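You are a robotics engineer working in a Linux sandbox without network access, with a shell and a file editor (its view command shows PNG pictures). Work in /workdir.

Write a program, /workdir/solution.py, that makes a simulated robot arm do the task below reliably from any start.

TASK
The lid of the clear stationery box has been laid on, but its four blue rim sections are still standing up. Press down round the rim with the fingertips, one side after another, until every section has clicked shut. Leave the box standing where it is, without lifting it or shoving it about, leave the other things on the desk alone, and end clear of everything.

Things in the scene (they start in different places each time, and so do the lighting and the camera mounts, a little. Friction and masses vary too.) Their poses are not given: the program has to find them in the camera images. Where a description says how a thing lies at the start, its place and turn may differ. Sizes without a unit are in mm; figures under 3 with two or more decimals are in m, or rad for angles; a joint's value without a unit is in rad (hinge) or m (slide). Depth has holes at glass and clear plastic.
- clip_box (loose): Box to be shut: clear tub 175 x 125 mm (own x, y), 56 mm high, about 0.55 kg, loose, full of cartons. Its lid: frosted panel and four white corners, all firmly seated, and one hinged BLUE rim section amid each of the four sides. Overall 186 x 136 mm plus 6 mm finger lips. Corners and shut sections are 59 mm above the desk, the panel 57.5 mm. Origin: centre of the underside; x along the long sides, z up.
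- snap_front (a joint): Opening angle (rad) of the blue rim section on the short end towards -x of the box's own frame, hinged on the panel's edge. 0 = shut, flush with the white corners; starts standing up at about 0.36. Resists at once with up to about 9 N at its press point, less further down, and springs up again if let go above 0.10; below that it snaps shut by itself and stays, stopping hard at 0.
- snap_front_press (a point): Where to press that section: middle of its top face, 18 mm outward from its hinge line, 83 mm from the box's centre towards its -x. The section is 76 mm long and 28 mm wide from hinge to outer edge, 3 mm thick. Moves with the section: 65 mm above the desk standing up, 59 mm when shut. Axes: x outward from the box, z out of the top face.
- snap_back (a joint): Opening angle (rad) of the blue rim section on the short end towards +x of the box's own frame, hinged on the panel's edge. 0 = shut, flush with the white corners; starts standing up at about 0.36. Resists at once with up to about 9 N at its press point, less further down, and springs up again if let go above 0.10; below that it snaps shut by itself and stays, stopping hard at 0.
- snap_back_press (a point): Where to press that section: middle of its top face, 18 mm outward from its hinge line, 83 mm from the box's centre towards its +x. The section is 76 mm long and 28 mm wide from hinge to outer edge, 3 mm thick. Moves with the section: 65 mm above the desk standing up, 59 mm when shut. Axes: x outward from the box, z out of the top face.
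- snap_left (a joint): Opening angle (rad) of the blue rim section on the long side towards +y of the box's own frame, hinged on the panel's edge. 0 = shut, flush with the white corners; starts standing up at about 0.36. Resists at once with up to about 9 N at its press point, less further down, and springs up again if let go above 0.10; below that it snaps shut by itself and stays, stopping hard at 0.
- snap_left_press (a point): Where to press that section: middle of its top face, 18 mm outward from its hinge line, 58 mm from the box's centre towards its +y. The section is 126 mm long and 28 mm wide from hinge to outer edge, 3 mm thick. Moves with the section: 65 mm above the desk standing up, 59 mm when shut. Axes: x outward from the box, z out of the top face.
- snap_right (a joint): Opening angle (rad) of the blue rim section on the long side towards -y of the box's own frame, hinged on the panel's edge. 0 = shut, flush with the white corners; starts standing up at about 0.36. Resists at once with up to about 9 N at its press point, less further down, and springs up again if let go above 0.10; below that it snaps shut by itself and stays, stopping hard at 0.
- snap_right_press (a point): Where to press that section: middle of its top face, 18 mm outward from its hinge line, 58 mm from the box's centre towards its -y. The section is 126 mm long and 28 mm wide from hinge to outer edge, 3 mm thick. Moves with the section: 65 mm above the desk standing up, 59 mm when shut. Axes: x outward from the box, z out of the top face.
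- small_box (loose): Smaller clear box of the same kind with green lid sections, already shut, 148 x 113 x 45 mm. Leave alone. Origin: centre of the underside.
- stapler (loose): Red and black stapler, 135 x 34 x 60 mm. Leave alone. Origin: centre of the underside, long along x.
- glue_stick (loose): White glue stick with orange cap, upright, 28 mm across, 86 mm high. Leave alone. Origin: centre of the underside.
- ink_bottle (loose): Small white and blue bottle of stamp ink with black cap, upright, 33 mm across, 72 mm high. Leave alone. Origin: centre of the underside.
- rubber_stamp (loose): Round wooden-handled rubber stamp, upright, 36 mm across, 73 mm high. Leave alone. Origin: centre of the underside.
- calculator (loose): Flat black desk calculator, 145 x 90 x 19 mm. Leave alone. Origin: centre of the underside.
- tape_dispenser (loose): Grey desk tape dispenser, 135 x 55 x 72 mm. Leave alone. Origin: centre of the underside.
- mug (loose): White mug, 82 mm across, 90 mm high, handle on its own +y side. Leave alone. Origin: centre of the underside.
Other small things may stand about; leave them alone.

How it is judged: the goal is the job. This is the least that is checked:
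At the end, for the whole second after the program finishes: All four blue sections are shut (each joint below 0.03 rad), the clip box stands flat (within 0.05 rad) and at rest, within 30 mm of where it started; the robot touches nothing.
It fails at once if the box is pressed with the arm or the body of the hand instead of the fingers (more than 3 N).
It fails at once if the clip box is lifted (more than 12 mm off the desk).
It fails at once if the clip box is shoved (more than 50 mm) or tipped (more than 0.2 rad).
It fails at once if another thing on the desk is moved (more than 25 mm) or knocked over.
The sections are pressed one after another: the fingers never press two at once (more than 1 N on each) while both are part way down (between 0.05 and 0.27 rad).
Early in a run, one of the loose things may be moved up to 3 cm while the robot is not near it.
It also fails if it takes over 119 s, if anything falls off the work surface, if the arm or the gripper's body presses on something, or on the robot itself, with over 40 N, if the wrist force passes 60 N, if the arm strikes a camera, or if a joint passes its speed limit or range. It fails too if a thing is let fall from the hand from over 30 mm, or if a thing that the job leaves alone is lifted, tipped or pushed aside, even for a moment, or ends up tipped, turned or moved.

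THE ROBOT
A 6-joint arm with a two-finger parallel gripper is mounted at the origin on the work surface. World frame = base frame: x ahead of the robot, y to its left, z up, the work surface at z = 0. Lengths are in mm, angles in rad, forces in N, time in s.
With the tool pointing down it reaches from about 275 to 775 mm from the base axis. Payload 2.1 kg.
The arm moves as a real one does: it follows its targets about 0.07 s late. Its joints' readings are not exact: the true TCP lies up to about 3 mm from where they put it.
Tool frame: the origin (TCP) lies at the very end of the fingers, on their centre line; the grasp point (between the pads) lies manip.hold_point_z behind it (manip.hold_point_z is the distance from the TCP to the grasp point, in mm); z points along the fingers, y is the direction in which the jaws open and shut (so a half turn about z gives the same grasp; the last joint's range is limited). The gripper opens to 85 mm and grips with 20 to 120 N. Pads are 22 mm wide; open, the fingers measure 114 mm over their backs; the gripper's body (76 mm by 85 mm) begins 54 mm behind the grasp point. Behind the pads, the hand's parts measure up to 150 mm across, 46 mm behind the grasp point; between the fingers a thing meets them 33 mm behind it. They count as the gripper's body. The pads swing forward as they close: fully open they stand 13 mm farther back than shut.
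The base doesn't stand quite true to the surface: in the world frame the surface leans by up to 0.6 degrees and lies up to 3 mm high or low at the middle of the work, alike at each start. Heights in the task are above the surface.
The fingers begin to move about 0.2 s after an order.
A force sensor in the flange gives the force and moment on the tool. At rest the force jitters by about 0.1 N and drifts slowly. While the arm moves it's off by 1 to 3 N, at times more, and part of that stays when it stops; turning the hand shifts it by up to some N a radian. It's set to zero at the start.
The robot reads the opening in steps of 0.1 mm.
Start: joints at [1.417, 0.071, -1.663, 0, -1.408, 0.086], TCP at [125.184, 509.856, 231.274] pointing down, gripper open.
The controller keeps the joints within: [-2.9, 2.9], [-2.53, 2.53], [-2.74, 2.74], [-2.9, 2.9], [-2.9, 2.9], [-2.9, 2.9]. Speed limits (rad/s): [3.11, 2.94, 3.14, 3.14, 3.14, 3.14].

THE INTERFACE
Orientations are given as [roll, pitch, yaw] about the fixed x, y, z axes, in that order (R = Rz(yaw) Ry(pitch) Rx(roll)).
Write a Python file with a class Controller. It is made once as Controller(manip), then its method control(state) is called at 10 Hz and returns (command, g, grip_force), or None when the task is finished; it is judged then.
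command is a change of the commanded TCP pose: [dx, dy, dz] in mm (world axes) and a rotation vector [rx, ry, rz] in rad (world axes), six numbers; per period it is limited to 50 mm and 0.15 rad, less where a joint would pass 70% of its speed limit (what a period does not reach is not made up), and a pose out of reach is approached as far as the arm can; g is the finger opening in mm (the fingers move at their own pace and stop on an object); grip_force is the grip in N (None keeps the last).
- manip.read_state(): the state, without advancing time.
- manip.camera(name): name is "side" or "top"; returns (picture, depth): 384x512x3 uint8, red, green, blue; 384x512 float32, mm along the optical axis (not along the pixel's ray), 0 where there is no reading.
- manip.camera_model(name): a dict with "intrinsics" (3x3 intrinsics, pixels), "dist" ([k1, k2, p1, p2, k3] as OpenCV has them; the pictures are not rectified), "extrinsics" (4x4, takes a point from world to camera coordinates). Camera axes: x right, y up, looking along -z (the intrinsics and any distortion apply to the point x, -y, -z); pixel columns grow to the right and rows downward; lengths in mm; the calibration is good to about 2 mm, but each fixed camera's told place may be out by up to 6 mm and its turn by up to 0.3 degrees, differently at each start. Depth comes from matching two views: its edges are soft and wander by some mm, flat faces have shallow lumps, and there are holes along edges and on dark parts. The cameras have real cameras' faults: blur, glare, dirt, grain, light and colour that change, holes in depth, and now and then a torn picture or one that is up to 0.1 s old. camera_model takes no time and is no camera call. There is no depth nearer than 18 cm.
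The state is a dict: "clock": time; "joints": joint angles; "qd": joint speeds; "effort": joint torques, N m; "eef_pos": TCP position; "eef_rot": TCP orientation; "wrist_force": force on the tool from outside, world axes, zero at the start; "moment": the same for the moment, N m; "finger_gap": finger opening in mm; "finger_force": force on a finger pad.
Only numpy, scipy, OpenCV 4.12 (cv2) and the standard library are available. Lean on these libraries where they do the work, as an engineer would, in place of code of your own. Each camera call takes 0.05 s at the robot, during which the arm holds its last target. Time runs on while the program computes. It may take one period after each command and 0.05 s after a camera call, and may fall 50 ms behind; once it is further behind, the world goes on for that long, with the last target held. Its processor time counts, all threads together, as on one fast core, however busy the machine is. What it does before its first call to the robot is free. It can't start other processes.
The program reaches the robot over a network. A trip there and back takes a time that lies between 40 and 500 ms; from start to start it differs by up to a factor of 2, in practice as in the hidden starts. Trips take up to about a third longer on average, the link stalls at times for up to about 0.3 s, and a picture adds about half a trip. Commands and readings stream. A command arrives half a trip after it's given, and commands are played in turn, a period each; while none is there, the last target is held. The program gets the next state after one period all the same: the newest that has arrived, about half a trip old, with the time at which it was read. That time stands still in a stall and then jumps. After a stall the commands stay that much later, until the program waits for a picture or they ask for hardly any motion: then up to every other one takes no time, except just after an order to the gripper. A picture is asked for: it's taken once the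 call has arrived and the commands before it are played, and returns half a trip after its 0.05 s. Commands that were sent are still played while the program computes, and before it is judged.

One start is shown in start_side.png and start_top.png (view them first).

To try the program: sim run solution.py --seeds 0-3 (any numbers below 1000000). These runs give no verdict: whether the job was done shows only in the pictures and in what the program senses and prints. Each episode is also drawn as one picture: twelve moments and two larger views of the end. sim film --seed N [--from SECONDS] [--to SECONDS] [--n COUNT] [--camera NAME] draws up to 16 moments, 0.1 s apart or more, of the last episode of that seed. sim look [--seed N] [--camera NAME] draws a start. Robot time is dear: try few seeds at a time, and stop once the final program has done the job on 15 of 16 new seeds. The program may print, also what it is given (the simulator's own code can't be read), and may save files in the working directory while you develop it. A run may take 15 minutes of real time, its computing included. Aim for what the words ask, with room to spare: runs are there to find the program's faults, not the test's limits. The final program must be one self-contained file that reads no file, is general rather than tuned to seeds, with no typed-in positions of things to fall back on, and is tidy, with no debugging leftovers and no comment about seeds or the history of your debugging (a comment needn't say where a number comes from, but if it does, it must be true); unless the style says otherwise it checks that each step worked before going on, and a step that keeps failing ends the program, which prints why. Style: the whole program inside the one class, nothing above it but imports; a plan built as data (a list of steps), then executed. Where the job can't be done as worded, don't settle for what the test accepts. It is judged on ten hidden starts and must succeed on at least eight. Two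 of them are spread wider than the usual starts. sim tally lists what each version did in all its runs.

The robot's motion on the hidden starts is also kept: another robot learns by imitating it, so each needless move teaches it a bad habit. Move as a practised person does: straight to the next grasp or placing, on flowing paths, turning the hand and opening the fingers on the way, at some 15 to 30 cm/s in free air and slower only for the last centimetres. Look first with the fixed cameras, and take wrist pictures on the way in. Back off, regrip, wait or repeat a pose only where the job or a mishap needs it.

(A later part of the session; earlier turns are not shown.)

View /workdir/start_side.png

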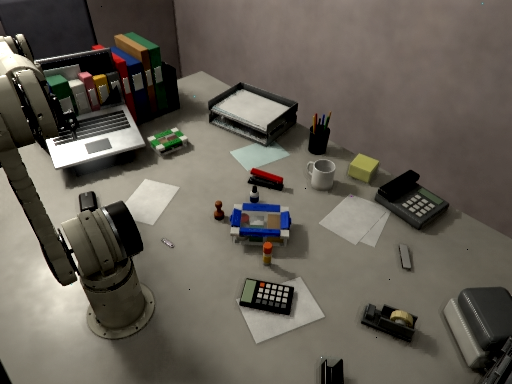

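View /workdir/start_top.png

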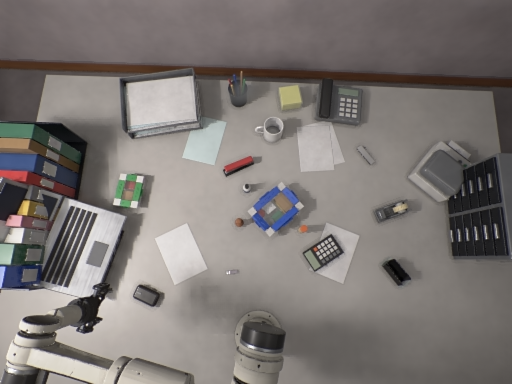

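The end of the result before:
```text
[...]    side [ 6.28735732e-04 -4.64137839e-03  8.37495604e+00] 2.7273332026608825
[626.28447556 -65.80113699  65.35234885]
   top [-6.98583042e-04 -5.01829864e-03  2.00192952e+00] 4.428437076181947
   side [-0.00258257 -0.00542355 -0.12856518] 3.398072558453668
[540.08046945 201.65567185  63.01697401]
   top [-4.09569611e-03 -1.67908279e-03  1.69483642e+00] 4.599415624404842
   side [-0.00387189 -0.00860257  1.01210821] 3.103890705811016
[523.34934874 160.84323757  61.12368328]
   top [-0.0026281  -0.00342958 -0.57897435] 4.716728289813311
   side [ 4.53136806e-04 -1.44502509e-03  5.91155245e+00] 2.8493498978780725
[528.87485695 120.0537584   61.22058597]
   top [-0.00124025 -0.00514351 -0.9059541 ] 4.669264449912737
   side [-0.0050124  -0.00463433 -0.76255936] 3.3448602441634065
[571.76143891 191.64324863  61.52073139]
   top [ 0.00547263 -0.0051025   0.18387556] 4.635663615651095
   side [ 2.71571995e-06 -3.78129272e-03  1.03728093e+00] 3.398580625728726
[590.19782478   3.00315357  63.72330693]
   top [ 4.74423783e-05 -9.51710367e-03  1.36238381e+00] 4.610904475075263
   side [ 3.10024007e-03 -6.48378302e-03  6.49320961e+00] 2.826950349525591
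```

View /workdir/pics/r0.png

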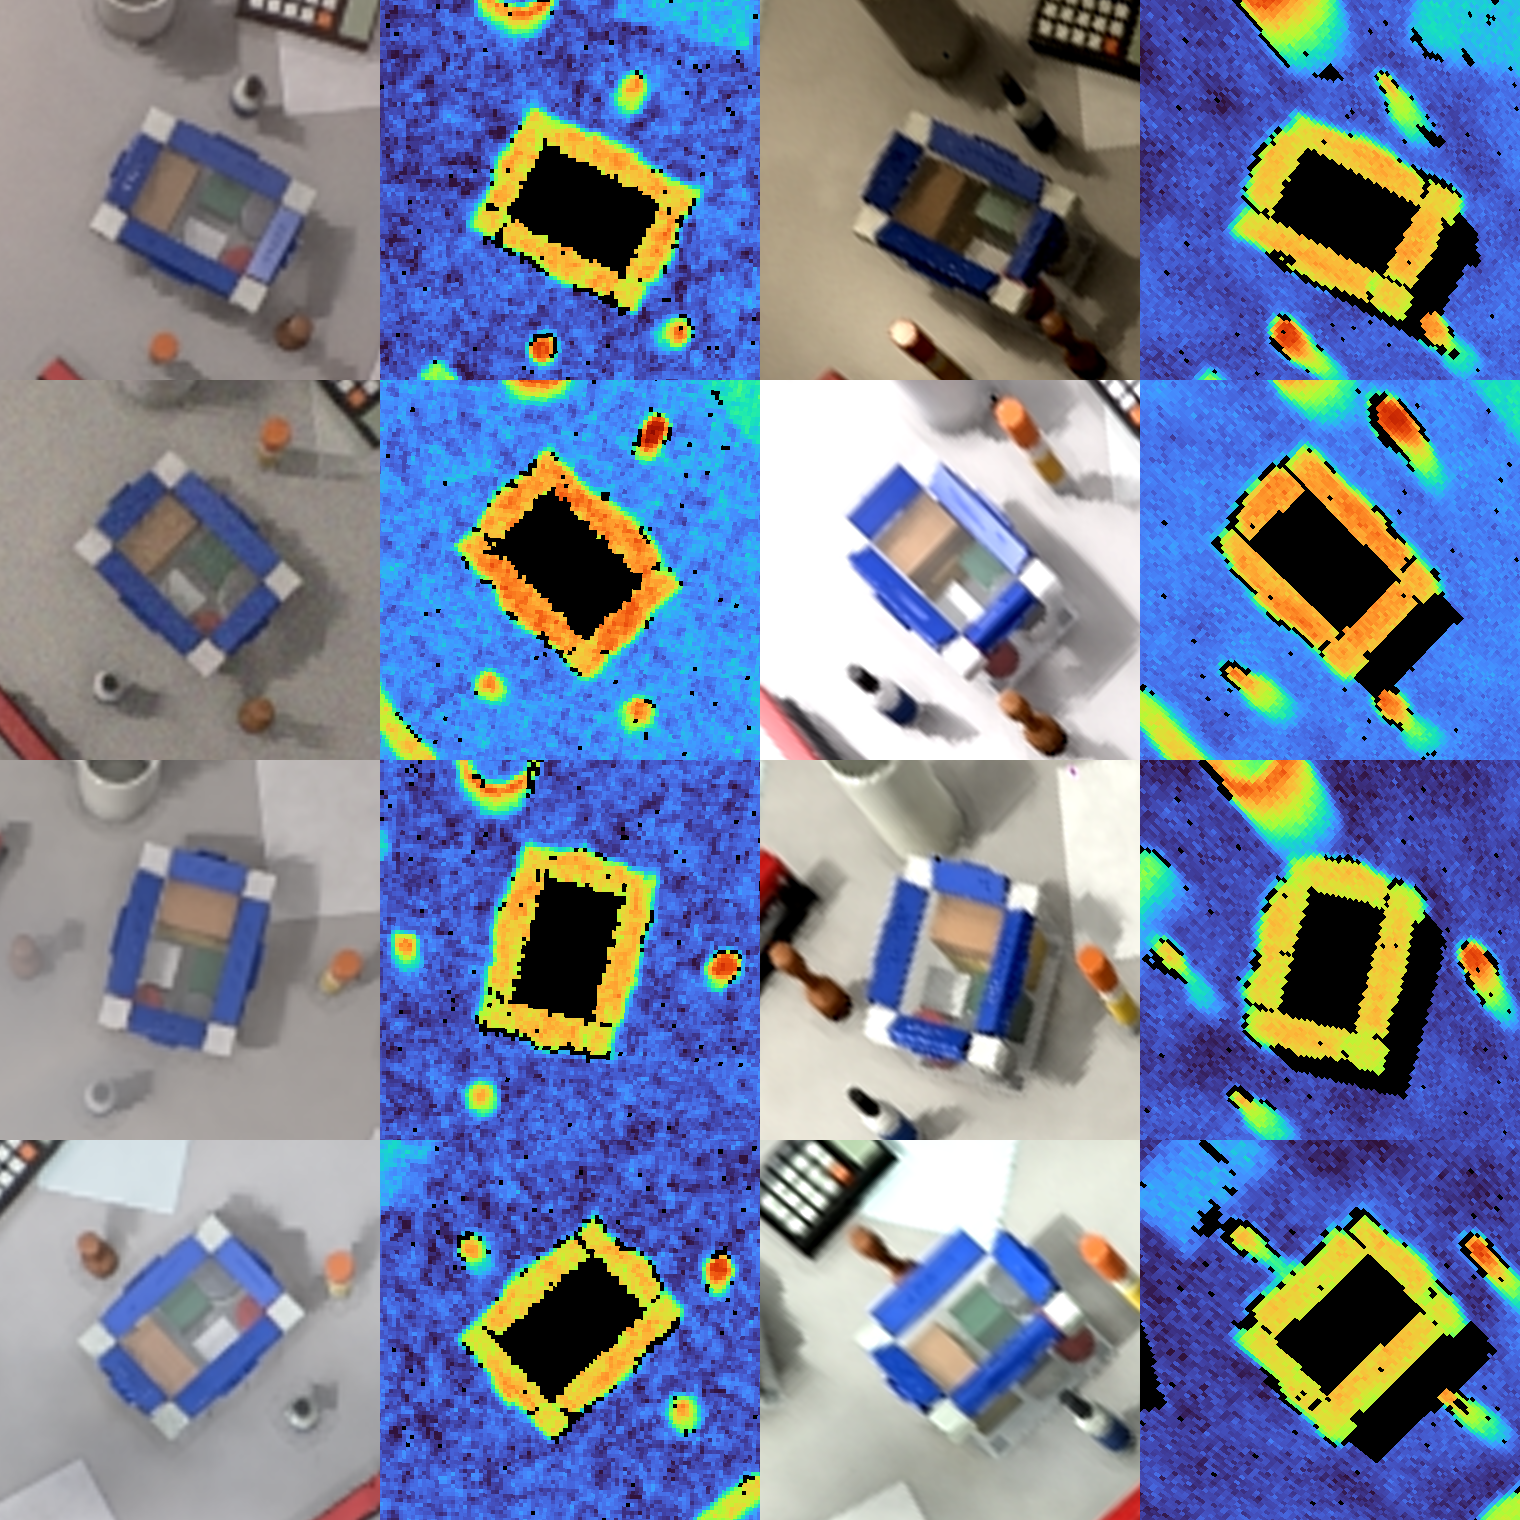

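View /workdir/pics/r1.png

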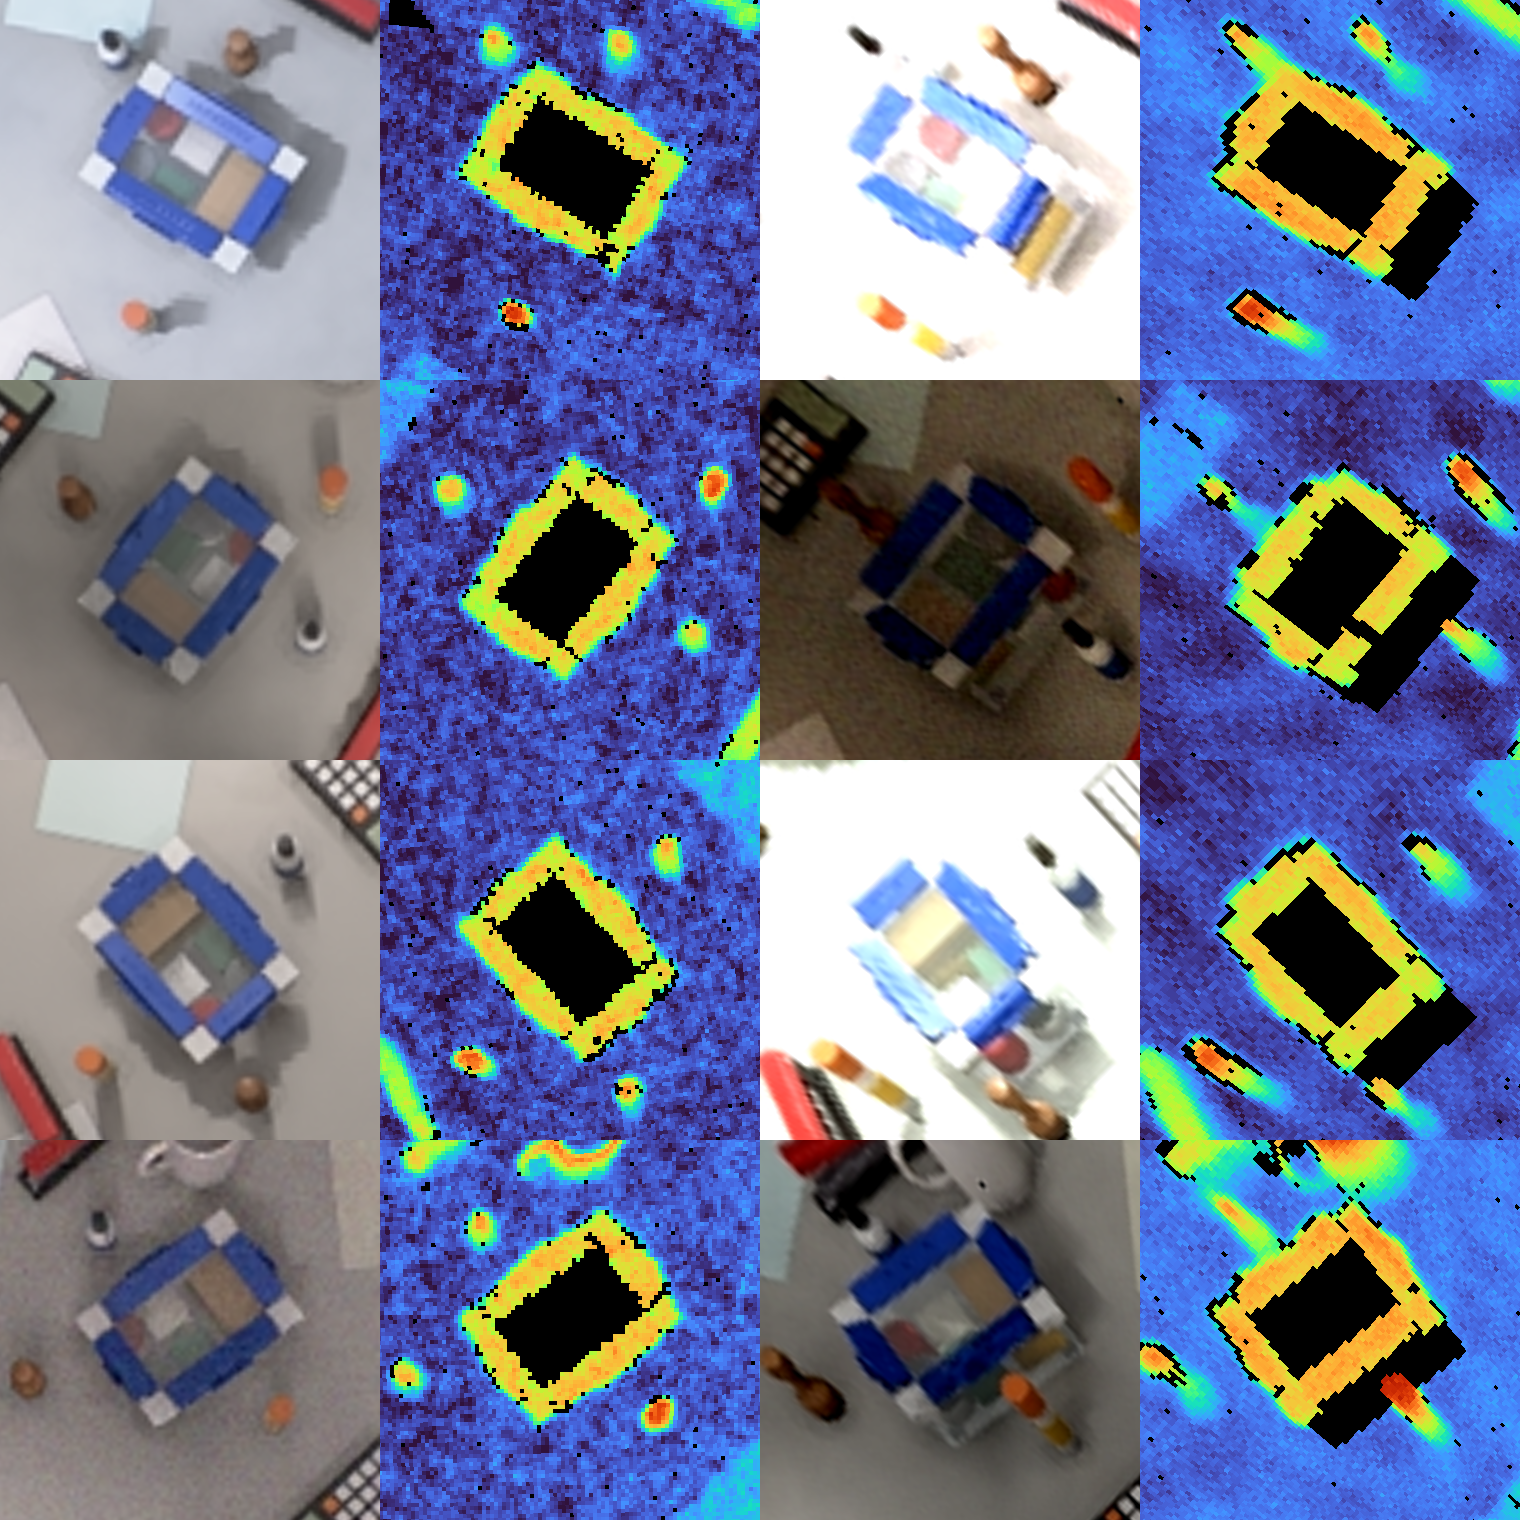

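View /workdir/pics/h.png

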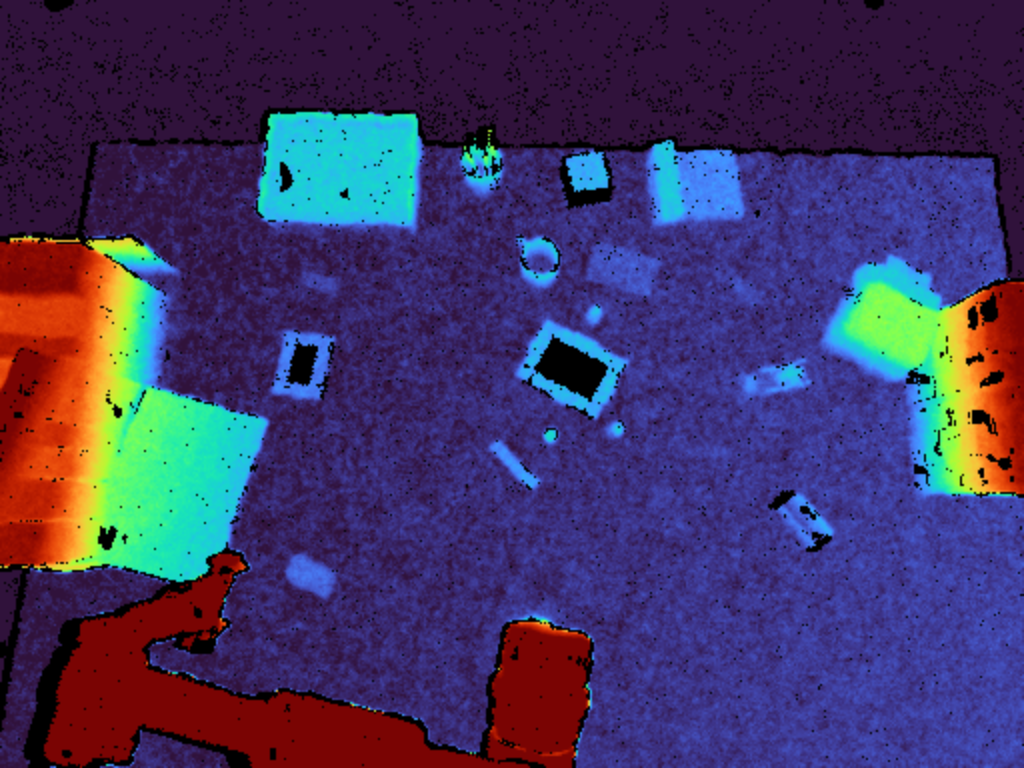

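```bash
cd /workdir; cat > percep.txt <<'E'
    # ------------------------------------------------------------------ seeing

    def _camera_setup(self, name):
        """A camera's model, with its place and each pixel's ray in world axes."""
        cam = dict(self.manip.camera_model(name))
        rot, shift = cam["extrinsics"][:3, :3], cam["extrinsics"][:3, 3]
        rows, cols = np.mgrid[:384, :512].astype(np.float32)
        flat = cv2.undistortPoints(np.dstack([cols, rows]).reshape(-1, 1, 2),
                                   cam["intrinsics"], cam["dist"]).reshape(384, 512, 2)
        rays = np.dstack([flat[..., 0], -flat[..., 1], -np.ones_like(rows)]) @ rot
        cam.update(rays=rays.astype(np.float32), place=-shift @ rot)
        cam["map"] = self._project(cam, self.grid)
        return cam

    @staticmethod
    def _project(cam, points):
        """Pixel positions of world points."""
        local = points.reshape(-1, 3) @ cam["extrinsics"][:3, :3].T + cam["extrinsics"][:3, 3]
        pixels, _ = cv2.projectPoints(local * [1, -1, -1], np.zeros(3), np.zeros(3),
                                      cam["intrinsics"], cam["dist"])
        return pixels.reshape(points.shape[:-1] + (2,)).astype(np.float32)

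    @staticmethod
    def _turned(points, yaw):
        """Points (x, y) turned about z."""
        c, s = np.cos(yaw), np.sin(yaw)
        return np.asarray(points, float) @ np.array([[c, s], [-s, c]])

    def _lid_model(self, points):
        """For points (x, y) in the box's frame: is it blue, is it rim, and its height."""
        blue = np.zeros(points.shape[:-1], bool)
        height = np.full(blue.shape, self.LID_HEIGHT)
        for name, (outward, distance, length) in self.SECTIONS.items():
            angle = 0.0 if name in self.shut else self.OPEN_ANGLE
            out = points @ outward - (distance - self.PRESS_ARM)
            along = points @ [-outward[1], outward[0]]
            on = (out > 0) & (out < self.SECTION_WIDTH) & (abs(along) < length / 2)
            blue |= on
            height[on] += out[on] * np.sin(angle)
        inset = (self.LID_HALF - abs(points)).min(axis=-1)
        return blue, (inset > 0) & (inset < self.SECTION_WIDTH), height

    def _lid_templates(self):
        """The lid from above at each turn: (yaw, picture of its two cues)."""
        ticks = np.arange(-25, 26) * self.CELL
        points = np.dstack(np.meshgrid(ticks, ticks, indexing="ij"))
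        templates = []
        for yaw in np.arange(0, np.pi, np.pi / 20):
            blue, rim, _ = self._lid_model(self._turned(points, -yaw))
            templates.append((yaw, cv2.GaussianBlur(np.float32(blue) + rim, (0, 0), 0.8)))
        return templates

    def _cues(self, cam, picture, depth):
        """Per pixel, from 0 to 1: how blue it is and whether it lies at the rim's height.
        Also the desk's height as this camera sees it."""
        x, y, z = (cam["place"][i] + cam["rays"][..., i] * depth for i in range(3))
        on_desk = (depth > 0) & (abs(z) < 25) & (x > 0) & (np.hypot(x, y) < self.REACH)
        if on_desk.sum() < 1000:
            return None
        desk = float(np.median(z[on_desk]))
        red, _, blue = cv2.split(cv2.GaussianBlur(np.float32(picture), (0, 0), 0.6))
        tint = (blue - red) / (blue + red + 20)
        blueness = np.clip((tint - np.median(tint[on_desk]) - 0.05) / 0.18, 0, 1)
        blueness[(depth > 0) & (z - desk > 2 * self.LID_HEIGHT)] = 0
        rim = (depth > 0) & (abs(z - desk - self.LID_HEIGHT) < 18)
        return np.float32(blueness), np.float32(rim), desk

    def _find_box(self, cam, picture, depth):
        """The box's (x, y, yaw) in one view and how well it fits there, up to 1."""
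        cues = self._cues(cam, picture, depth)
        if cues is None:
            return None, 0.0
        blueness, rimness, desk = cues

        overhead = cv2.remap(blueness + rimness, cam["map"], None, cv2.INTER_LINEAR)
        matches = []
        for yaw, template in self.templates:
            _, score, _, (col, row) = cv2.minMaxLoc(
                cv2.matchTemplate(overhead, template, cv2.TM_CCOEFF))
            half = len(template) // 2
            matches.append((score, *self.grid[row + half, col + half, :2], yaw))
        rough = np.array(max(matches)[1:])

        blue, rim, height = self._lid_model(self.samples)
        images = cv2.GaussianBlur(np.dstack([blueness, rimness]), (0, 0), 0.7)
        scale = np.array([1, 1, 0.01])

        def misfit(change):
            pose = rough + change * scale
            points = np.dstack([self._turned(self.samples, pose[2]) + pose[:2], height + desk*DESKW])
            seen = cv2.remap(images, self._project(cam, points), None, cv2.INTER_LINEAR)
            return -sum(weight * cv2.matchTemplate(seen[..., i], np.float32(model),
                                                   cv2.TM_CCOEFF_NORMED).item()
                        for i, (weight, model) in enumerate([(0.7, blue), (0.3, rim)]))

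        fit = minimize(misfit, np.zeros(3), method="Nelder-Mead", options={
            "initial_simplex": np.vstack([np.zeros(3), 4 * np.eye(3)]),
            "xatol": 0.2, "fatol": 1e-3, "maxfev": 90})
        return rough + fit.x * scale, -fit.fun
E
cat > t1.py <<'E'
head='''
import cv2, numpy as np
from scipy.optimize import minimize
class C:
    SECTIONS={"back":((1,0),83,76),"left":((0,1),58,126),"front":((-1,0),83,76),"right":((0,-1),58,126)}
    LID_HEIGHT=59.;OPEN_ANGLE=.36;PRESS_ARM=18;SECTION_WIDTH=28;LID_HALF=np.array([93,68.]);CELL=5.;REACH=775
    def __init__(self,manip):
        self.manip=manip;self.shut={}
        x,y=np.meshgrid(np.arange(0,900,5.),np.arange(-800,800,5.),indexing='ij');self.grid=np.dstack([x,y,0*x+62])
        self.samples=np.dstack(np.meshgrid(np.arange(-107,108,4.)+1,np.arange(-82,83,4.),indexing='ij'))
        self.samples=self._turned(np.dstack(np.meshgrid(np.linspace(-108,108,56),np.linspace(-83,83,44),indexing='ij')),.05)
        self.templates=self._lid_templates()
        self.cams={n:self._camera_setup(n) for n in('top','side')}
'''
exec(head+open('percep.txt').read())
import pickle,glob,time
cv2.setNumThreads(1);np.set_printoptions(precision=2,suppress=True)
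for DESKW in(0,1):
  dd=[]
  for f in sorted(glob.glob('data/c_*')):
    d=pickle.load(open(f,'rb'))
    class M: camera_model=staticmethod(lambda n:d[n+'_m'])
    t=time.process_time();c=C(M);t1=time.process_time()
    r=[c._find_box(c.cams[n],*d[n][i]) for n in('top','side') for i in(0,1)]
    print('%.2f %.2f'%(t1-t,(time.process_time()-t1)/4),r[0][0],*[a[0]-r[0][0] for a in r[1:]],np.array([a[1] for a in r]))
    dd.append((r[2][0]-r[0][0])[:2])
  print(np.mean(dd,0),np.std(dd,0))
E
python3 t1.py
```

```text
0.07 0.05 [561.09 -70.02   1.09] [ 0.08 -0.11  0.  ] [-0.66  1.84 -0.  ] [-0.86  1.92 -0.  ] [0.88 0.88 0.84 0.84]
0.06 0.05 [571.33 -16.81   0.79] [ 0.01 -0.08  0.  ] [ 4.36  6.71 -0.  ] [ 4.44  6.75 -0.  ] [0.88 0.88 0.84 0.84]
0.06 0.05 [628.7  -62.8    2.89] [ 0.03 -0.28  0.  ] [-10.8   -2.37   0.  ] [-10.78  -2.31  -0.  ] [0.88 0.88 0.82 0.82]
0.05 0.05 [544.24 201.18   2.32] [-0.18 -0.12  0.  ] [  3.33 -14.41   0.01] [  3.35 -14.18   0.01] [0.88 0.88 0.8  0.77]
0.06 0.05 [546.89 157.68   1.  ] [ 0.05  0.1  -0.  ] [0.7  5.92 0.01] [ 0.42  5.57 -0.  ] [0.87 0.88 0.84 0.8 ]
0.06 0.06 [529.82 122.6    2.48] [ 0.02 -0.01 -0.  ] [-3.71 -5.05  0.01] [-3.72 -5.29  0.01] [0.88 0.88 0.79 0.79]
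0.06 0.06 [573.25 194.37   0.73] [ 0.07 -0.1   0.  ] [-4.51  4.72  0.  ] [-3.95  4.8   0.  ] [0.88 0.88 0.79 0.84]
0.06 0.05 [603.87   3.3    2.21] [0.08 0.23 0.  ] [9.06 7.48 0.01] [9.14 7.49 0.01] [0.88 0.88 0.78 0.78]
[-0.28  0.6 ] [5.74 7.05]
0.06 0.05 [560.6  -69.82   1.1 ] [ 0.08 -0.36  0.  ] [-3.25 -1.   -0.  ] [-3.49 -1.02  0.  ] [0.89 0.88 0.85 0.85]
0.06 0.06 [568.77 -15.95   0.79] [-0.04 -0.15 -0.  ] [ 0.42 -0.45 -0.  ] [ 0.48 -0.5  -0.  ] [0.89 0.89 0.85 0.85]
0.05 0.05 [628.02 -62.71   2.89] [-0.18 -0.11  0.  ] [-10.78  -3.05  -0.  ] [-11.21  -3.27  -0.  ] [0.88 0.88 0.82 0.82]
0.06 0.06 [543.49 201.02   2.32] [ 0.03 -0.28  0.  ] [  1.97 -16.91   0.01] [  1.92 -16.84   0.01] [0.88 0.88 0.8  0.77]
0.05 0.05 [547.02 157.64   1.01] [-0.05  0.07 -0.  ] [-4.13  0.48  0.01] [-4.47 -0.16 -0.  ] [0.87 0.88 0.84 0.81]
0.05 0.06 [529.8  122.63   2.48] [-0.01 -0.07  0.  ] [-4.25 -6.05  0.01] [-4.25 -6.01  0.01] [0.88 0.88 0.79 0.79]
0.05 0.05 [573.29 194.37   0.73] [-0.09 -0.15  0.  ] [-5.92  3.16 -0.  ] [-5.44  2.96 -0.  ] [0.88 0.88 0.8  0.84]
0.05 0.05 [603.69   3.34   2.21] [-0.21  0.29 -0.  ] [3.7  2.36 0.01] [3.69 2.02 0.  ] [0.88 0.88 0.79 0.79]
[-2.78 -2.68] [4.37 6.03]
```

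```bash
cd /workdir; sed -i 's/desk\*DESKW/desk/' percep.txt; cat > exp.py <<'E'
import cv2, numpy as np, pickle, time
from scipy.optimize import minimize
class Controller:
    SECTIONS={"back":((1,0),83,76),"left":((0,1),58,126),"front":((-1,0),83,76),"right":((0,-1),58,126)}
    LID_HEIGHT=59.;OPEN_ANGLE=.36;PRESS_ARM=18;SECTION_WIDTH=28;LID_HALF=np.array([93,68.]);CELL=5.;REACH=775
    def __init__(self,manip):
        self.manip=manip;self.shut={}
        x,y=np.meshgrid(np.arange(0,900,5.),np.arange(-800,800,5.),indexing='ij');self.grid=np.dstack([x,y,0*x+62])
        self.samples=self._turned(np.dstack(np.meshgrid(np.linspace(-108,108,56),np.linspace(-83,83,44),indexing='ij')),.05)
        self.templates=self._lid_templates()
        self.cams={n:self._camera_setup(n) for n in('top','side')}
        self.g=self.run();self.log=[];self.tag='';self.pics=[]
    def control(self,st):
        self.st=st
        r=next(self.g,None)
        self.log.append((self.tag,st,self.cmd.copy()))
        if r is None: pickle.dump((self.log,self.pics,{n:self.manip.camera_model(n) for n in self.cams}),open('/workdir/data/e_%d.pkl'%time.time_ns(),'wb'))
        return r
    def go(self,p):
        d=p-self.cmd;self.cmd=np.array(p,float)
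        return [*d[:3],0,0,d[3]],0,60
    def move(self,p,T):
        a=self.cmd.copy();n=int(T*10)
        for i in range(1,n+1):
            yield self.go(a+(np.array(p)-a)*(1-np.cos(np.pi*i/n))/2)
    def look(self,n):
        p=self.manip.camera(n);self.pics.append((n,p));r=self._find_box(self.cams[n],*p);print(n,r);return r[0]
    def run(self):
        self.cmd=np.r_[self.st['eef_pos'],self.st['eef_rot'][2]]
        a=self.look('side');b=self.look('top');box=np.r_[(a[:2]+b[:2])/2,b[2]]
        yaw=self.cmd[3]+(box[2]-self.cmd[3]+np.pi/4)%(np.pi/2)-np.pi/4
        print(box,yaw)
        for i,(n,(o,d,l)) in enumerate(self.SECTIONS.items()):
            p=box[:2]+self._turned(o,box[2])*d
            if i==0:
                yield from self.move([*p,115,yaw],3)
                self.look('side');self.look('top')
            yield from self.move([*p,82,yaw],.8)
            self.tag=n
            yield from self.move([*p,76,yaw],.3)
            for _ in range(5): yield self.go(self.cmd)
            f0=self.st['wrist_force'][2]
            while self.st['wrist_force'][2]-f0<13 and self.cmd[2]>50:
                c=self.cmd.copy();c[2]=min(c[2],max(c[2]-.35,self.st['eef_pos'][2]-2.0))
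                yield self.go(c)
                if self.st['clock']>70: return
            for _ in range(3): yield self.go(self.cmd)
            yield from self.move([*p,82,yaw],.8)
            self.tag=''
        yield from self.move([*p,160,yaw],.8)
        self.look('side');self.look('top')
E
cat percep.txt >> exp.py; sim run exp.py --seeds 0,3 || sim run exp.py --seeds 2-3; python3 -c "import matplotlib; print(1)"; ls pics data
```

```text
seed 0: ran (44.94 s, 0.19 s of it while the program computed)
  peaks (forces smoothed over 0.04 s; joint_speed as a share of its limit): {'wrist_N': 20.14, 'joint_speed': 0.3}
  printed:
    side (array([616.59713266, -65.81945209,   2.88528925]), np.float64(0.8227480173110961))
    top (array([628.0125685 , -62.86948378,   2.8887724 ]), np.float64(0.8796947777271271))
    [622.30485058 -64.34446794   2.8887724 ] 1.3179760776553322
    side (array([617.2150675 , -66.55299796,   2.88395414]), np.float64(0.7903766393661499))
    top (array([628.72999711, -66.92147333,   2.90172931]), np.float64(0.5055776238441467))
    side (array([615.06587911, -68.40340111,   2.88652524]), np.float64(0.7809524595737457))
    top (array([627.56345772, -63.81895627,   2.88760137]), np.float64(0.7566565811634063))
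seed 3: ran (41.16 s, 0.13 s of it while the program computed)
  peaks (forces smoothed over 0.04 s; joint_speed as a share of its limit): {'wrist_N': 21.42, 'joint_speed': 0.27}
  printed:
    side (array([557.08223184, -70.53465647,   1.09539276]), np.float64(0.8457376539707183))
    top (array([560.56376566, -69.64954286,   1.09051324]), np.float64(0.8795251667499542))
    [558.82299875 -70.09209967   1.09051324] 1.0905132427326762
    side (array([556.90498147, -70.82759512,   1.09408276]), np.float64(0.8476274967193603))
    top (array([559.2527065 , -72.28988639,   1.08943465]), np.float64(0.750883513689041))
    side (array([553.41357866, -72.40020684,   1.08997601]), np.float64(0.8295986950397491))
    top (array([559.38281382, -68.64165467,   1.09522698]), np.float64(0.6602377831935883))
seed 0 drawn, picture: /workdir/pics/film_10_0.png
seed 3 drawn, picture: /workdir/pics/film_10_3.png
2 run
data:
c_1799188447014771635.pkl
c_1799188447234023601.pkl
c_1799188447425331216.pkl
c_1799188447650078691.pkl
c_1799188452237403617.pkl
c_1799188452418130876.pkl
c_1799188452637582193.pkl
c_1799188452681730829.pkl
e_1799188573010913393.pkl
e_1799188577222256419.pkl

pics:
all_side.png
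all_top.png
film_10_0.png
film_10_3.png
h.png
r0.png
r1.png
Traceback (most recent call last):
  File "<string>", line 1, in <module>
    import matplotlib; print(1)
    ^^^^^^^^^^^^^^^^^
ModuleNotFoundError: No module named 'matplotlib'
```

View /workdir/pics/film_10_0.png

```bash
cd /workdir; cat > pl.py <<'E'
import pickle,glob,numpy as np,cv2,sys
np.set_printoptions(precision=2,suppress=True)
fs=sorted(glob.glob('data/e_*'))[-int(sys.argv[1]):]
rows=[]
for f in fs:
    log=pickle.load(open(f,'rb'))[0];r=[]
    for n in("back","left","front","right"):
        im=np.full((300,400,3),255,np.uint8)
        P=lambda z,F:(int((80-z)*15),int(260-F*9))
        for z in range(55,81,5):cv2.line(im,P(z,-5),P(z,30),(210,)*3);cv2.putText(im,str(z),P(z,-3),0,.4,(0,0,0))
        for F in range(0,30,5):cv2.line(im,P(80,F),P(50,F),(210,)*3)
        L=[l for l in log if l[0]==n]
        for a,b in zip(L,L[1:]):
            col=(0,0,255) if b[1]['eef_pos'][2]<a[1]['eef_pos'][2]+.02 else (255,150,0)
            cv2.line(im,P(a[1]['eef_pos'][2],a[1]['wrist_force'][2]),P(b[1]['eef_pos'][2],b[1]['wrist_force'][2]),col);cv2.circle(im,P(b[1]['eef_pos'][2],b[1]['wrist_force'][2]),2,col)
        cv2.putText(im,n,(10,20),0,.6,(0,0,0));r.append(im)
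    rows.append(np.hstack(r))
cv2.imwrite('pics/pl.png',np.vstack(rows))
if len(sys.argv)>2:
  for t,s,c in log:
    if t==sys.argv[2]:print('%.2f'%s['clock'],c[:3],s['eef_pos'],s['wrist_force'],s['moment'],s['finger_gap'])
E
python3 pl.py 2 left
```

View /workdir/pics/pl.png

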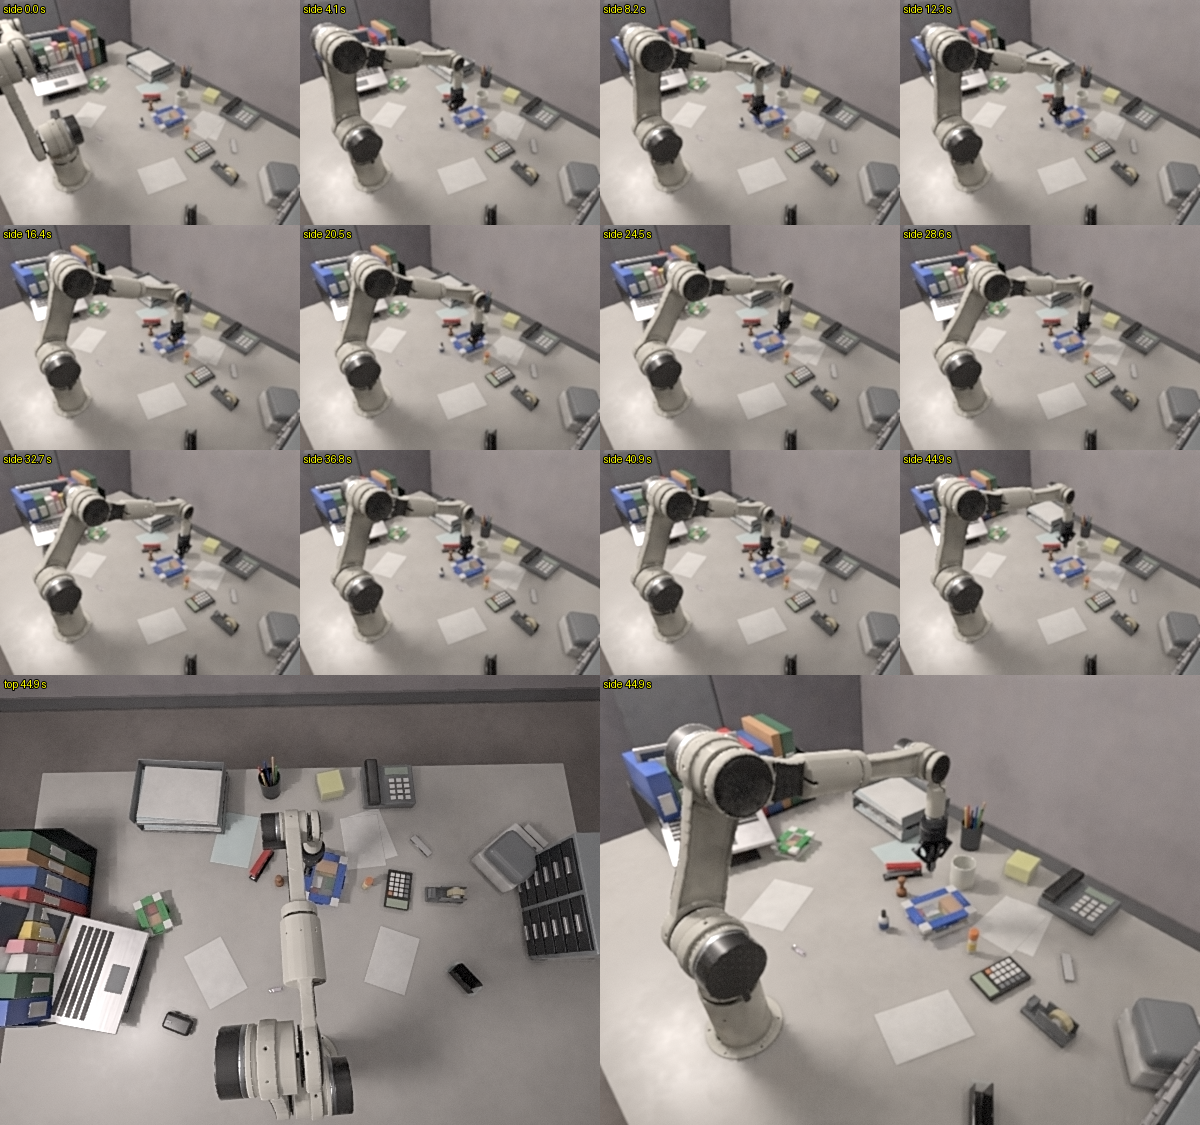

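```text
14.28 [ 607.8 -120.5   80.5] [572.83 -79.32  82.6 ] [ 0.17  0.17 -0.05] [0.   0.01 0.  ] 0.0
14.42 [ 607.8 -120.5   77.5] [589.21 -99.15  81.96] [ 0.58 -0.09 -0.25] [-0.01 -0.01 -0.01] 0.0
14.53 [ 607.8 -120.5   76. ] [ 599.91 -112.19   81.33] [0.5  0.18 0.54] [-0.02 -0.03 -0.01] 0.0
14.62 [ 607.8 -120.5   76. ] [ 605.85 -119.53   80.85] [ 0.34 -0.81 -0.39] [-0.03 -0.04  0.  ] 0.0
14.68 [ 607.8 -120.5   76. ] [ 606.99 -120.93   80.77] [ 0.26  0.02 -0.37] [-0.01 -0.01 -0.01] 0.0
14.82 [ 607.8 -120.5   76. ] [ 607.9  -121.     80.57] [-0.3   0.37  0.19] [ 0.01 -0.   -0.  ] 0.0
14.91 [ 607.8 -120.5   76. ] [ 608.24 -120.62   79.04] [-0.39 -0.14 -0.34] [ 0.   -0.    0.01] 0.0
15.02 [ 607.8 -120.5   76. ] [ 607.91 -120.42   76.93] [-0.45 -0.12 -0.4 ] [ 0.01  0.01 -0.  ] 0.0
15.10 [ 607.8  -120.5    75.65] [ 607.82 -120.4    76.47] [0.06 0.32 0.24] [ 0.01  0.01 -0.  ] 0.0
15.22 [ 607.8 -120.5   75.3] [ 607.86 -120.4    76.46] [-0.09  0.07  0.13] [ 0.    0.01 -0.  ] 0.0
15.31 [ 607.8  -120.5    74.95] [ 607.88 -120.41   76.43] [-0.25  0.1   0.2 ] [-0.    0.01 -0.  ] 0.0
15.43 [ 607.8 -120.5   74.6] [ 607.84 -120.4    76.3 ] [ 0.02 -0.04  0.34] [0.   0.01 0.  ] 0.0
15.52 [ 607.8  -120.5    74.25] [ 607.86 -120.41   76.21] [-0.44 -0.23  0.25] [-0.    0.01  0.  ] 0.0
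15.60 [ 607.8 -120.5   74. ] [ 607.95 -120.42   76.  ] [-0.05 -0.47  0.38] [0.   0.01 0.  ] 0.0
15.68 [ 607.8  -120.5    73.67] [ 607.91 -120.42   75.67] [ 0.44 -0.07  0.2 ] [-0. -0.  0.] 0.0
15.82 [ 607.8  -120.5    73.32] [ 607.85 -120.4    75.1 ] [0.06 0.06 0.22] [ 0.01  0.   -0.  ] 0.0
15.93 [ 607.8  -120.5    72.97] [ 607.85 -120.4    74.72] [ 0.07  0.33 -0.21] [ 0.02 -0.   -0.  ] 0.0
15.99 [ 607.8  -120.5    72.62] [ 607.84 -120.4    74.47] [-0.18  0.25  0.24] [ 0.02  0.   -0.01] 0.0
16.12 [ 607.8  -120.5    72.27] [ 607.82 -120.4    74.08] [ 0.22  0.3  -0.07] [ 0.02  0.   -0.  ] 0.0
16.23 [ 607.8  -120.5    71.92] [ 607.84 -120.4    73.78] [ 0.14  0.23 -0.01] [ 0.01  0.   -0.  ] 0.0
16.28 [ 607.8  -120.5    71.58] [ 607.84 -120.42   73.58] [-0.21  0.27 -0.  ] [ 0.01  0.01 -0.  ] 0.0
16.35 [ 607.8  -120.5    71.33] [ 607.83 -120.41   73.33] [-0.11  0.19  0.28] [ 0.01  0.02 -0.  ] 0.0
16.50 [ 607.8  -120.5    70.98] [ 607.84 -120.41   72.8 ] [0.06 0.32 0.07] [ 0.01 -0.   -0.  ] 0.0
16.61 [ 607.8  -120.5    70.63] [ 607.82 -120.39   72.42] [ 0.17  0.3  -0.08] [ 0.01  0.   -0.01] 0.0
16.72 [ 607.8  -120.5    70.28] [ 607.83 -120.41   72.05] [-0.12  0.66  0.25] [ 0.02  0.01 -0.  ] 0.0
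16.82 [ 607.8  -120.5    69.93] [ 607.83 -120.41   71.71] [0.12 0.27 0.15] [ 0.01 -0.    0.  ] 0.0
16.91 [ 607.8  -120.5    69.58] [ 607.83 -120.39   71.47] [0.29 0.12 0.14] [0. 0. 0.] 0.0
17.01 [ 607.8  -120.5    69.23] [ 607.84 -120.4    71.15] [ 0.19 -0.08  0.13] [ 0. -0. -0.] 0.0
17.07 [ 607.8  -120.5    68.91] [ 607.84 -120.4    70.91] [0.05 0.3  0.21] [ 0.01 -0.01 -0.  ] 0.0
17.16 [ 607.8  -120.5    68.59] [ 607.82 -120.41   70.59] [-0.11  0.24  0.41] [ 0.01 -0.   -0.01] 0.0
17.32 [ 607.8  -120.5    68.24] [ 607.83 -120.43   70.1 ] [-0.1  -0.61  0.72] [-0.11  0.05  0.  ] 0.0
17.40 [ 607.8  -120.5    67.89] [ 607.86 -120.42   69.84] [-0.49 -0.7   0.83] [-0.13  0.04  0.  ] 0.0
17.48 [ 607.8  -120.5    67.55] [ 607.86 -120.42   69.55] [-0.14 -0.41  0.57] [-0.13  0.04  0.  ] 0.0
17.61 [ 607.8 -120.5   67.2] [ 607.85 -120.41   69.09] [-0.4  -0.43  0.51] [-0.14  0.04 -0.  ] 0.0
17.70 [ 607.8  -120.5    66.85] [ 607.85 -120.42   68.8 ] [-0.54 -1.09  1.27] [-0.2   0.07  0.  ] 0.0
17.82 [ 607.8  -120.5    66.62] [ 607.9  -120.48   68.62] [-1.16 -1.19  3.85] [-0.23  0.24 -0.01] -0.0
17.93 [ 607.8  -120.5    66.46] [ 607.94 -120.54   68.46] [-2.14 -0.78  6.25] [-0.22  0.39 -0.01] -0.0
17.97 [ 607.8  -120.5    66.39] [ 607.93 -120.56   68.39] [-2.5  -0.89  7.41] [-0.2   0.45 -0.01] -0.0
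18.11 [ 607.8  -120.5    66.21] [ 607.96 -120.61   68.21] [-3.37 -0.56 10.19] [-0.19  0.66 -0.02] -0.0
18.23 [ 607.8  -120.5    65.96] [ 608.07 -120.68   67.96] [-3.24 -1.68  9.35] [-0.32  0.61 -0.01] -0.0
18.28 [ 607.8  -120.5    65.79] [ 608.05 -120.73   67.79] [-2.76 -1.49  8.98] [-0.35  0.59 -0.02] -0.0
18.38 [ 607.8  -120.5    65.57] [ 608.03 -120.81   67.57] [-2.73 -1.53  9.21] [-0.37  0.52 -0.01] -0.0
18.52 [ 607.8 -120.5   65.4] [ 608.06 -120.84   67.4 ] [-2.55 -2.24  8.78] [-0.45  0.51 -0.01] -0.0
18.62 [ 607.8  -120.5    65.23] [ 608.12 -120.87   67.23] [-2.54 -2.34  8.51] [-0.49  0.46  0.  ] -0.0
18.69 [ 607.8  -120.5    65.03] [ 608.12 -120.89   67.03] [-1.99 -2.15  8.08] [-0.46  0.36 -0.  ] -0.0
18.82 [ 607.8  -120.5    64.72] [ 608.16 -120.94   66.72] [-1.8  -2.53  7.67] [-0.54  0.35 -0.  ] -0.0
18.90 [ 607.8  -120.5    64.54] [ 608.17 -120.93   66.54] [-1.27 -2.31  7.12] [-0.48  0.26 -0.01] -0.0
19.02 [ 607.8  -120.5    64.29] [ 608.19 -120.94   66.29] [-1.11 -2.63  6.8 ] [-0.49  0.23 -0.  ] -0.0
19.12 [ 607.8  -120.5    64.07] [ 608.2  -120.92   66.07] [-0.85 -2.66  6.27] [-0.48  0.18 -0.  ] -0.0
19.22 [ 607.8  -120.5    63.84] [ 608.2  -120.96   65.84] [-0.89 -2.51  5.81] [-0.54  0.19  0.  ] -0.0
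19.29 [ 607.8  -120.5    63.58] [ 608.19 -120.94   65.58] [-0.75 -2.42  5.09] [-0.46  0.13  0.01] -0.0
19.38 [ 607.8  -120.5    63.34] [ 608.18 -120.92   65.34] [-0.77 -2.42  4.65] [-0.49  0.12  0.  ] -0.0
19.48 [ 607.8  -120.5    63.03] [ 608.15 -120.93   65.03] [-0.44 -2.05  4.31] [-0.45  0.07  0.01] -0.0
19.62 [ 607.8  -120.5    62.68] [ 608.01 -120.91   64.42] [ 0.59 -1.49  3.74] [-0.38 -0.06  0.01] -0.0
19.73 [ 607.8  -120.5    62.33] [ 607.9  -120.89   64.05] [ 0.46 -1.43  3.69] [-0.34 -0.08 -0.  ] -0.0
19.81 [ 607.8  -120.5    61.98] [ 607.82 -120.85   63.74] [ 0.75 -1.47  2.97] [-0.33 -0.07  0.  ] 0.0
19.91 [ 607.8  -120.5    61.63] [ 607.71 -120.74   63.39] [ 0.34 -1.58  2.5 ] [-0.32 -0.04  0.  ] -0.0
19.98 [ 607.8  -120.5    61.28] [ 607.67 -120.72   63.18] [ 0.15 -1.7   2.47] [-0.32 -0.01  0.  ] -0.0
20.12 [ 607.8  -120.5    60.93] [ 607.62 -120.65   62.64] [-0.16 -1.24  2.06] [-0.29  0.02 -0.  ] -0.0
20.22 [ 607.8  -120.5    60.58] [ 607.61 -120.59   62.25] [-0.2  -0.85  1.47] [-0.2   0.02 -0.  ] -0.0
20.31 [ 607.8  -120.5    60.23] [ 607.61 -120.51   61.9 ] [-0.12 -0.18  0.76] [-0.11  0.02  0.  ] -0.0
20.42 [ 607.8  -120.5    59.88] [ 607.66 -120.35   61.53] [0.11 0.08 0.33] [ 0.01 -0.   -0.01] 0.0
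20.52 [ 607.8  -120.5    59.53] [ 607.72 -120.28   61.24] [ 0.06 -0.02  0.26] [ 0.   -0.01  0.  ] 0.0
20.62 [ 607.8  -120.5    59.18] [ 607.76 -120.29   60.94] [0.4  0.14 0.03] [-0.   -0.01 -0.  ] 0.0
20.73 [ 607.8  -120.5    58.83] [ 607.79 -120.3    60.62] [ 0.08  0.28 -0.05] [ 0.   -0.01 -0.  ] 0.0
20.82 [ 607.8  -120.5    58.48] [ 607.83 -120.31   60.4 ] [-0.57  0.09  4.08] [ 0.06  0.13 -0.  ] 0.0
20.93 [ 607.8  -120.5    58.33] [ 607.85 -120.31   60.33] [-1.87  0.28  4.83] [0.05 0.38 0.01] -0.0
21.00 [ 607.8 -120.5   58.2] [ 607.86 -120.33   60.2 ] [-2.82 -0.11  7.34] [0.02 0.53 0.01] -0.0
21.12 [ 607.8  -120.5    58.12] [ 607.99 -120.35   60.12] [-3.18  0.11 10.46] [0.05 0.62 0.02] -0.0
21.17 [ 607.8  -120.5    58.09] [ 608.06 -120.36   60.09] [-3.45  0.26 11.79] [0.07 0.68 0.02] -0.0
21.27 [ 607.8  -120.5    58.09] [ 608.12 -120.37   60.03] [-4.11  0.47 14.7 ] [0.1  0.82 0.01] -0.0
21.43 [ 607.8  -120.5    58.09] [ 608.23 -120.4    60.02] [-4.31  0.82 15.87] [0.16 0.87 0.02] -0.0
21.52 [ 607.8  -120.5    58.09] [ 608.26 -120.39   60.  ] [-4.7   0.54 16.58] [0.16 0.9  0.02] -0.0
21.62 [ 607.8 -120.5   59. ] [ 608.26 -120.39   59.99] [-4.78  0.78 16.9 ] [0.17 0.92 0.02] -0.0
21.68 [ 607.8  -120.5    61.59] [ 608.27 -120.4    59.99] [-4.74  0.76 16.74] [0.16 0.94 0.02] -0.0
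21.82 [ 607.8  -120.5    65.47] [ 608.27 -120.39   59.98] [-4.93  0.76 17.05] [0.17 0.96 0.02] -0.0
21.92 [ 607.8  -120.5    70.05] [ 608.27 -120.41   59.99] [-5.06  0.73 17.22] [0.18 0.96 0.02] -0.0
22.01 [ 607.8  -120.5    74.62] [ 608.26 -120.39   60.  ] [-4.94  0.77 17.08] [0.17 0.96 0.02] -0.0
22.11 [ 607.8 -120.5   78.5] [ 608.21 -120.4    60.05] [-2.09  0.25 12.53] [0.08 0.43 0.01] 0.0
22.15 [ 607.8  -120.5    81.09] [ 608.15 -120.36   60.24] [0.3  0.2  2.98] [-0.02 -0.08 -0.01] 0.0
22.15 [ 607.8 -120.5   82. ] [ 608.15 -120.36   60.24] [0.3  0.2  2.98] [-0.02 -0.08 -0.01] 0.0
```

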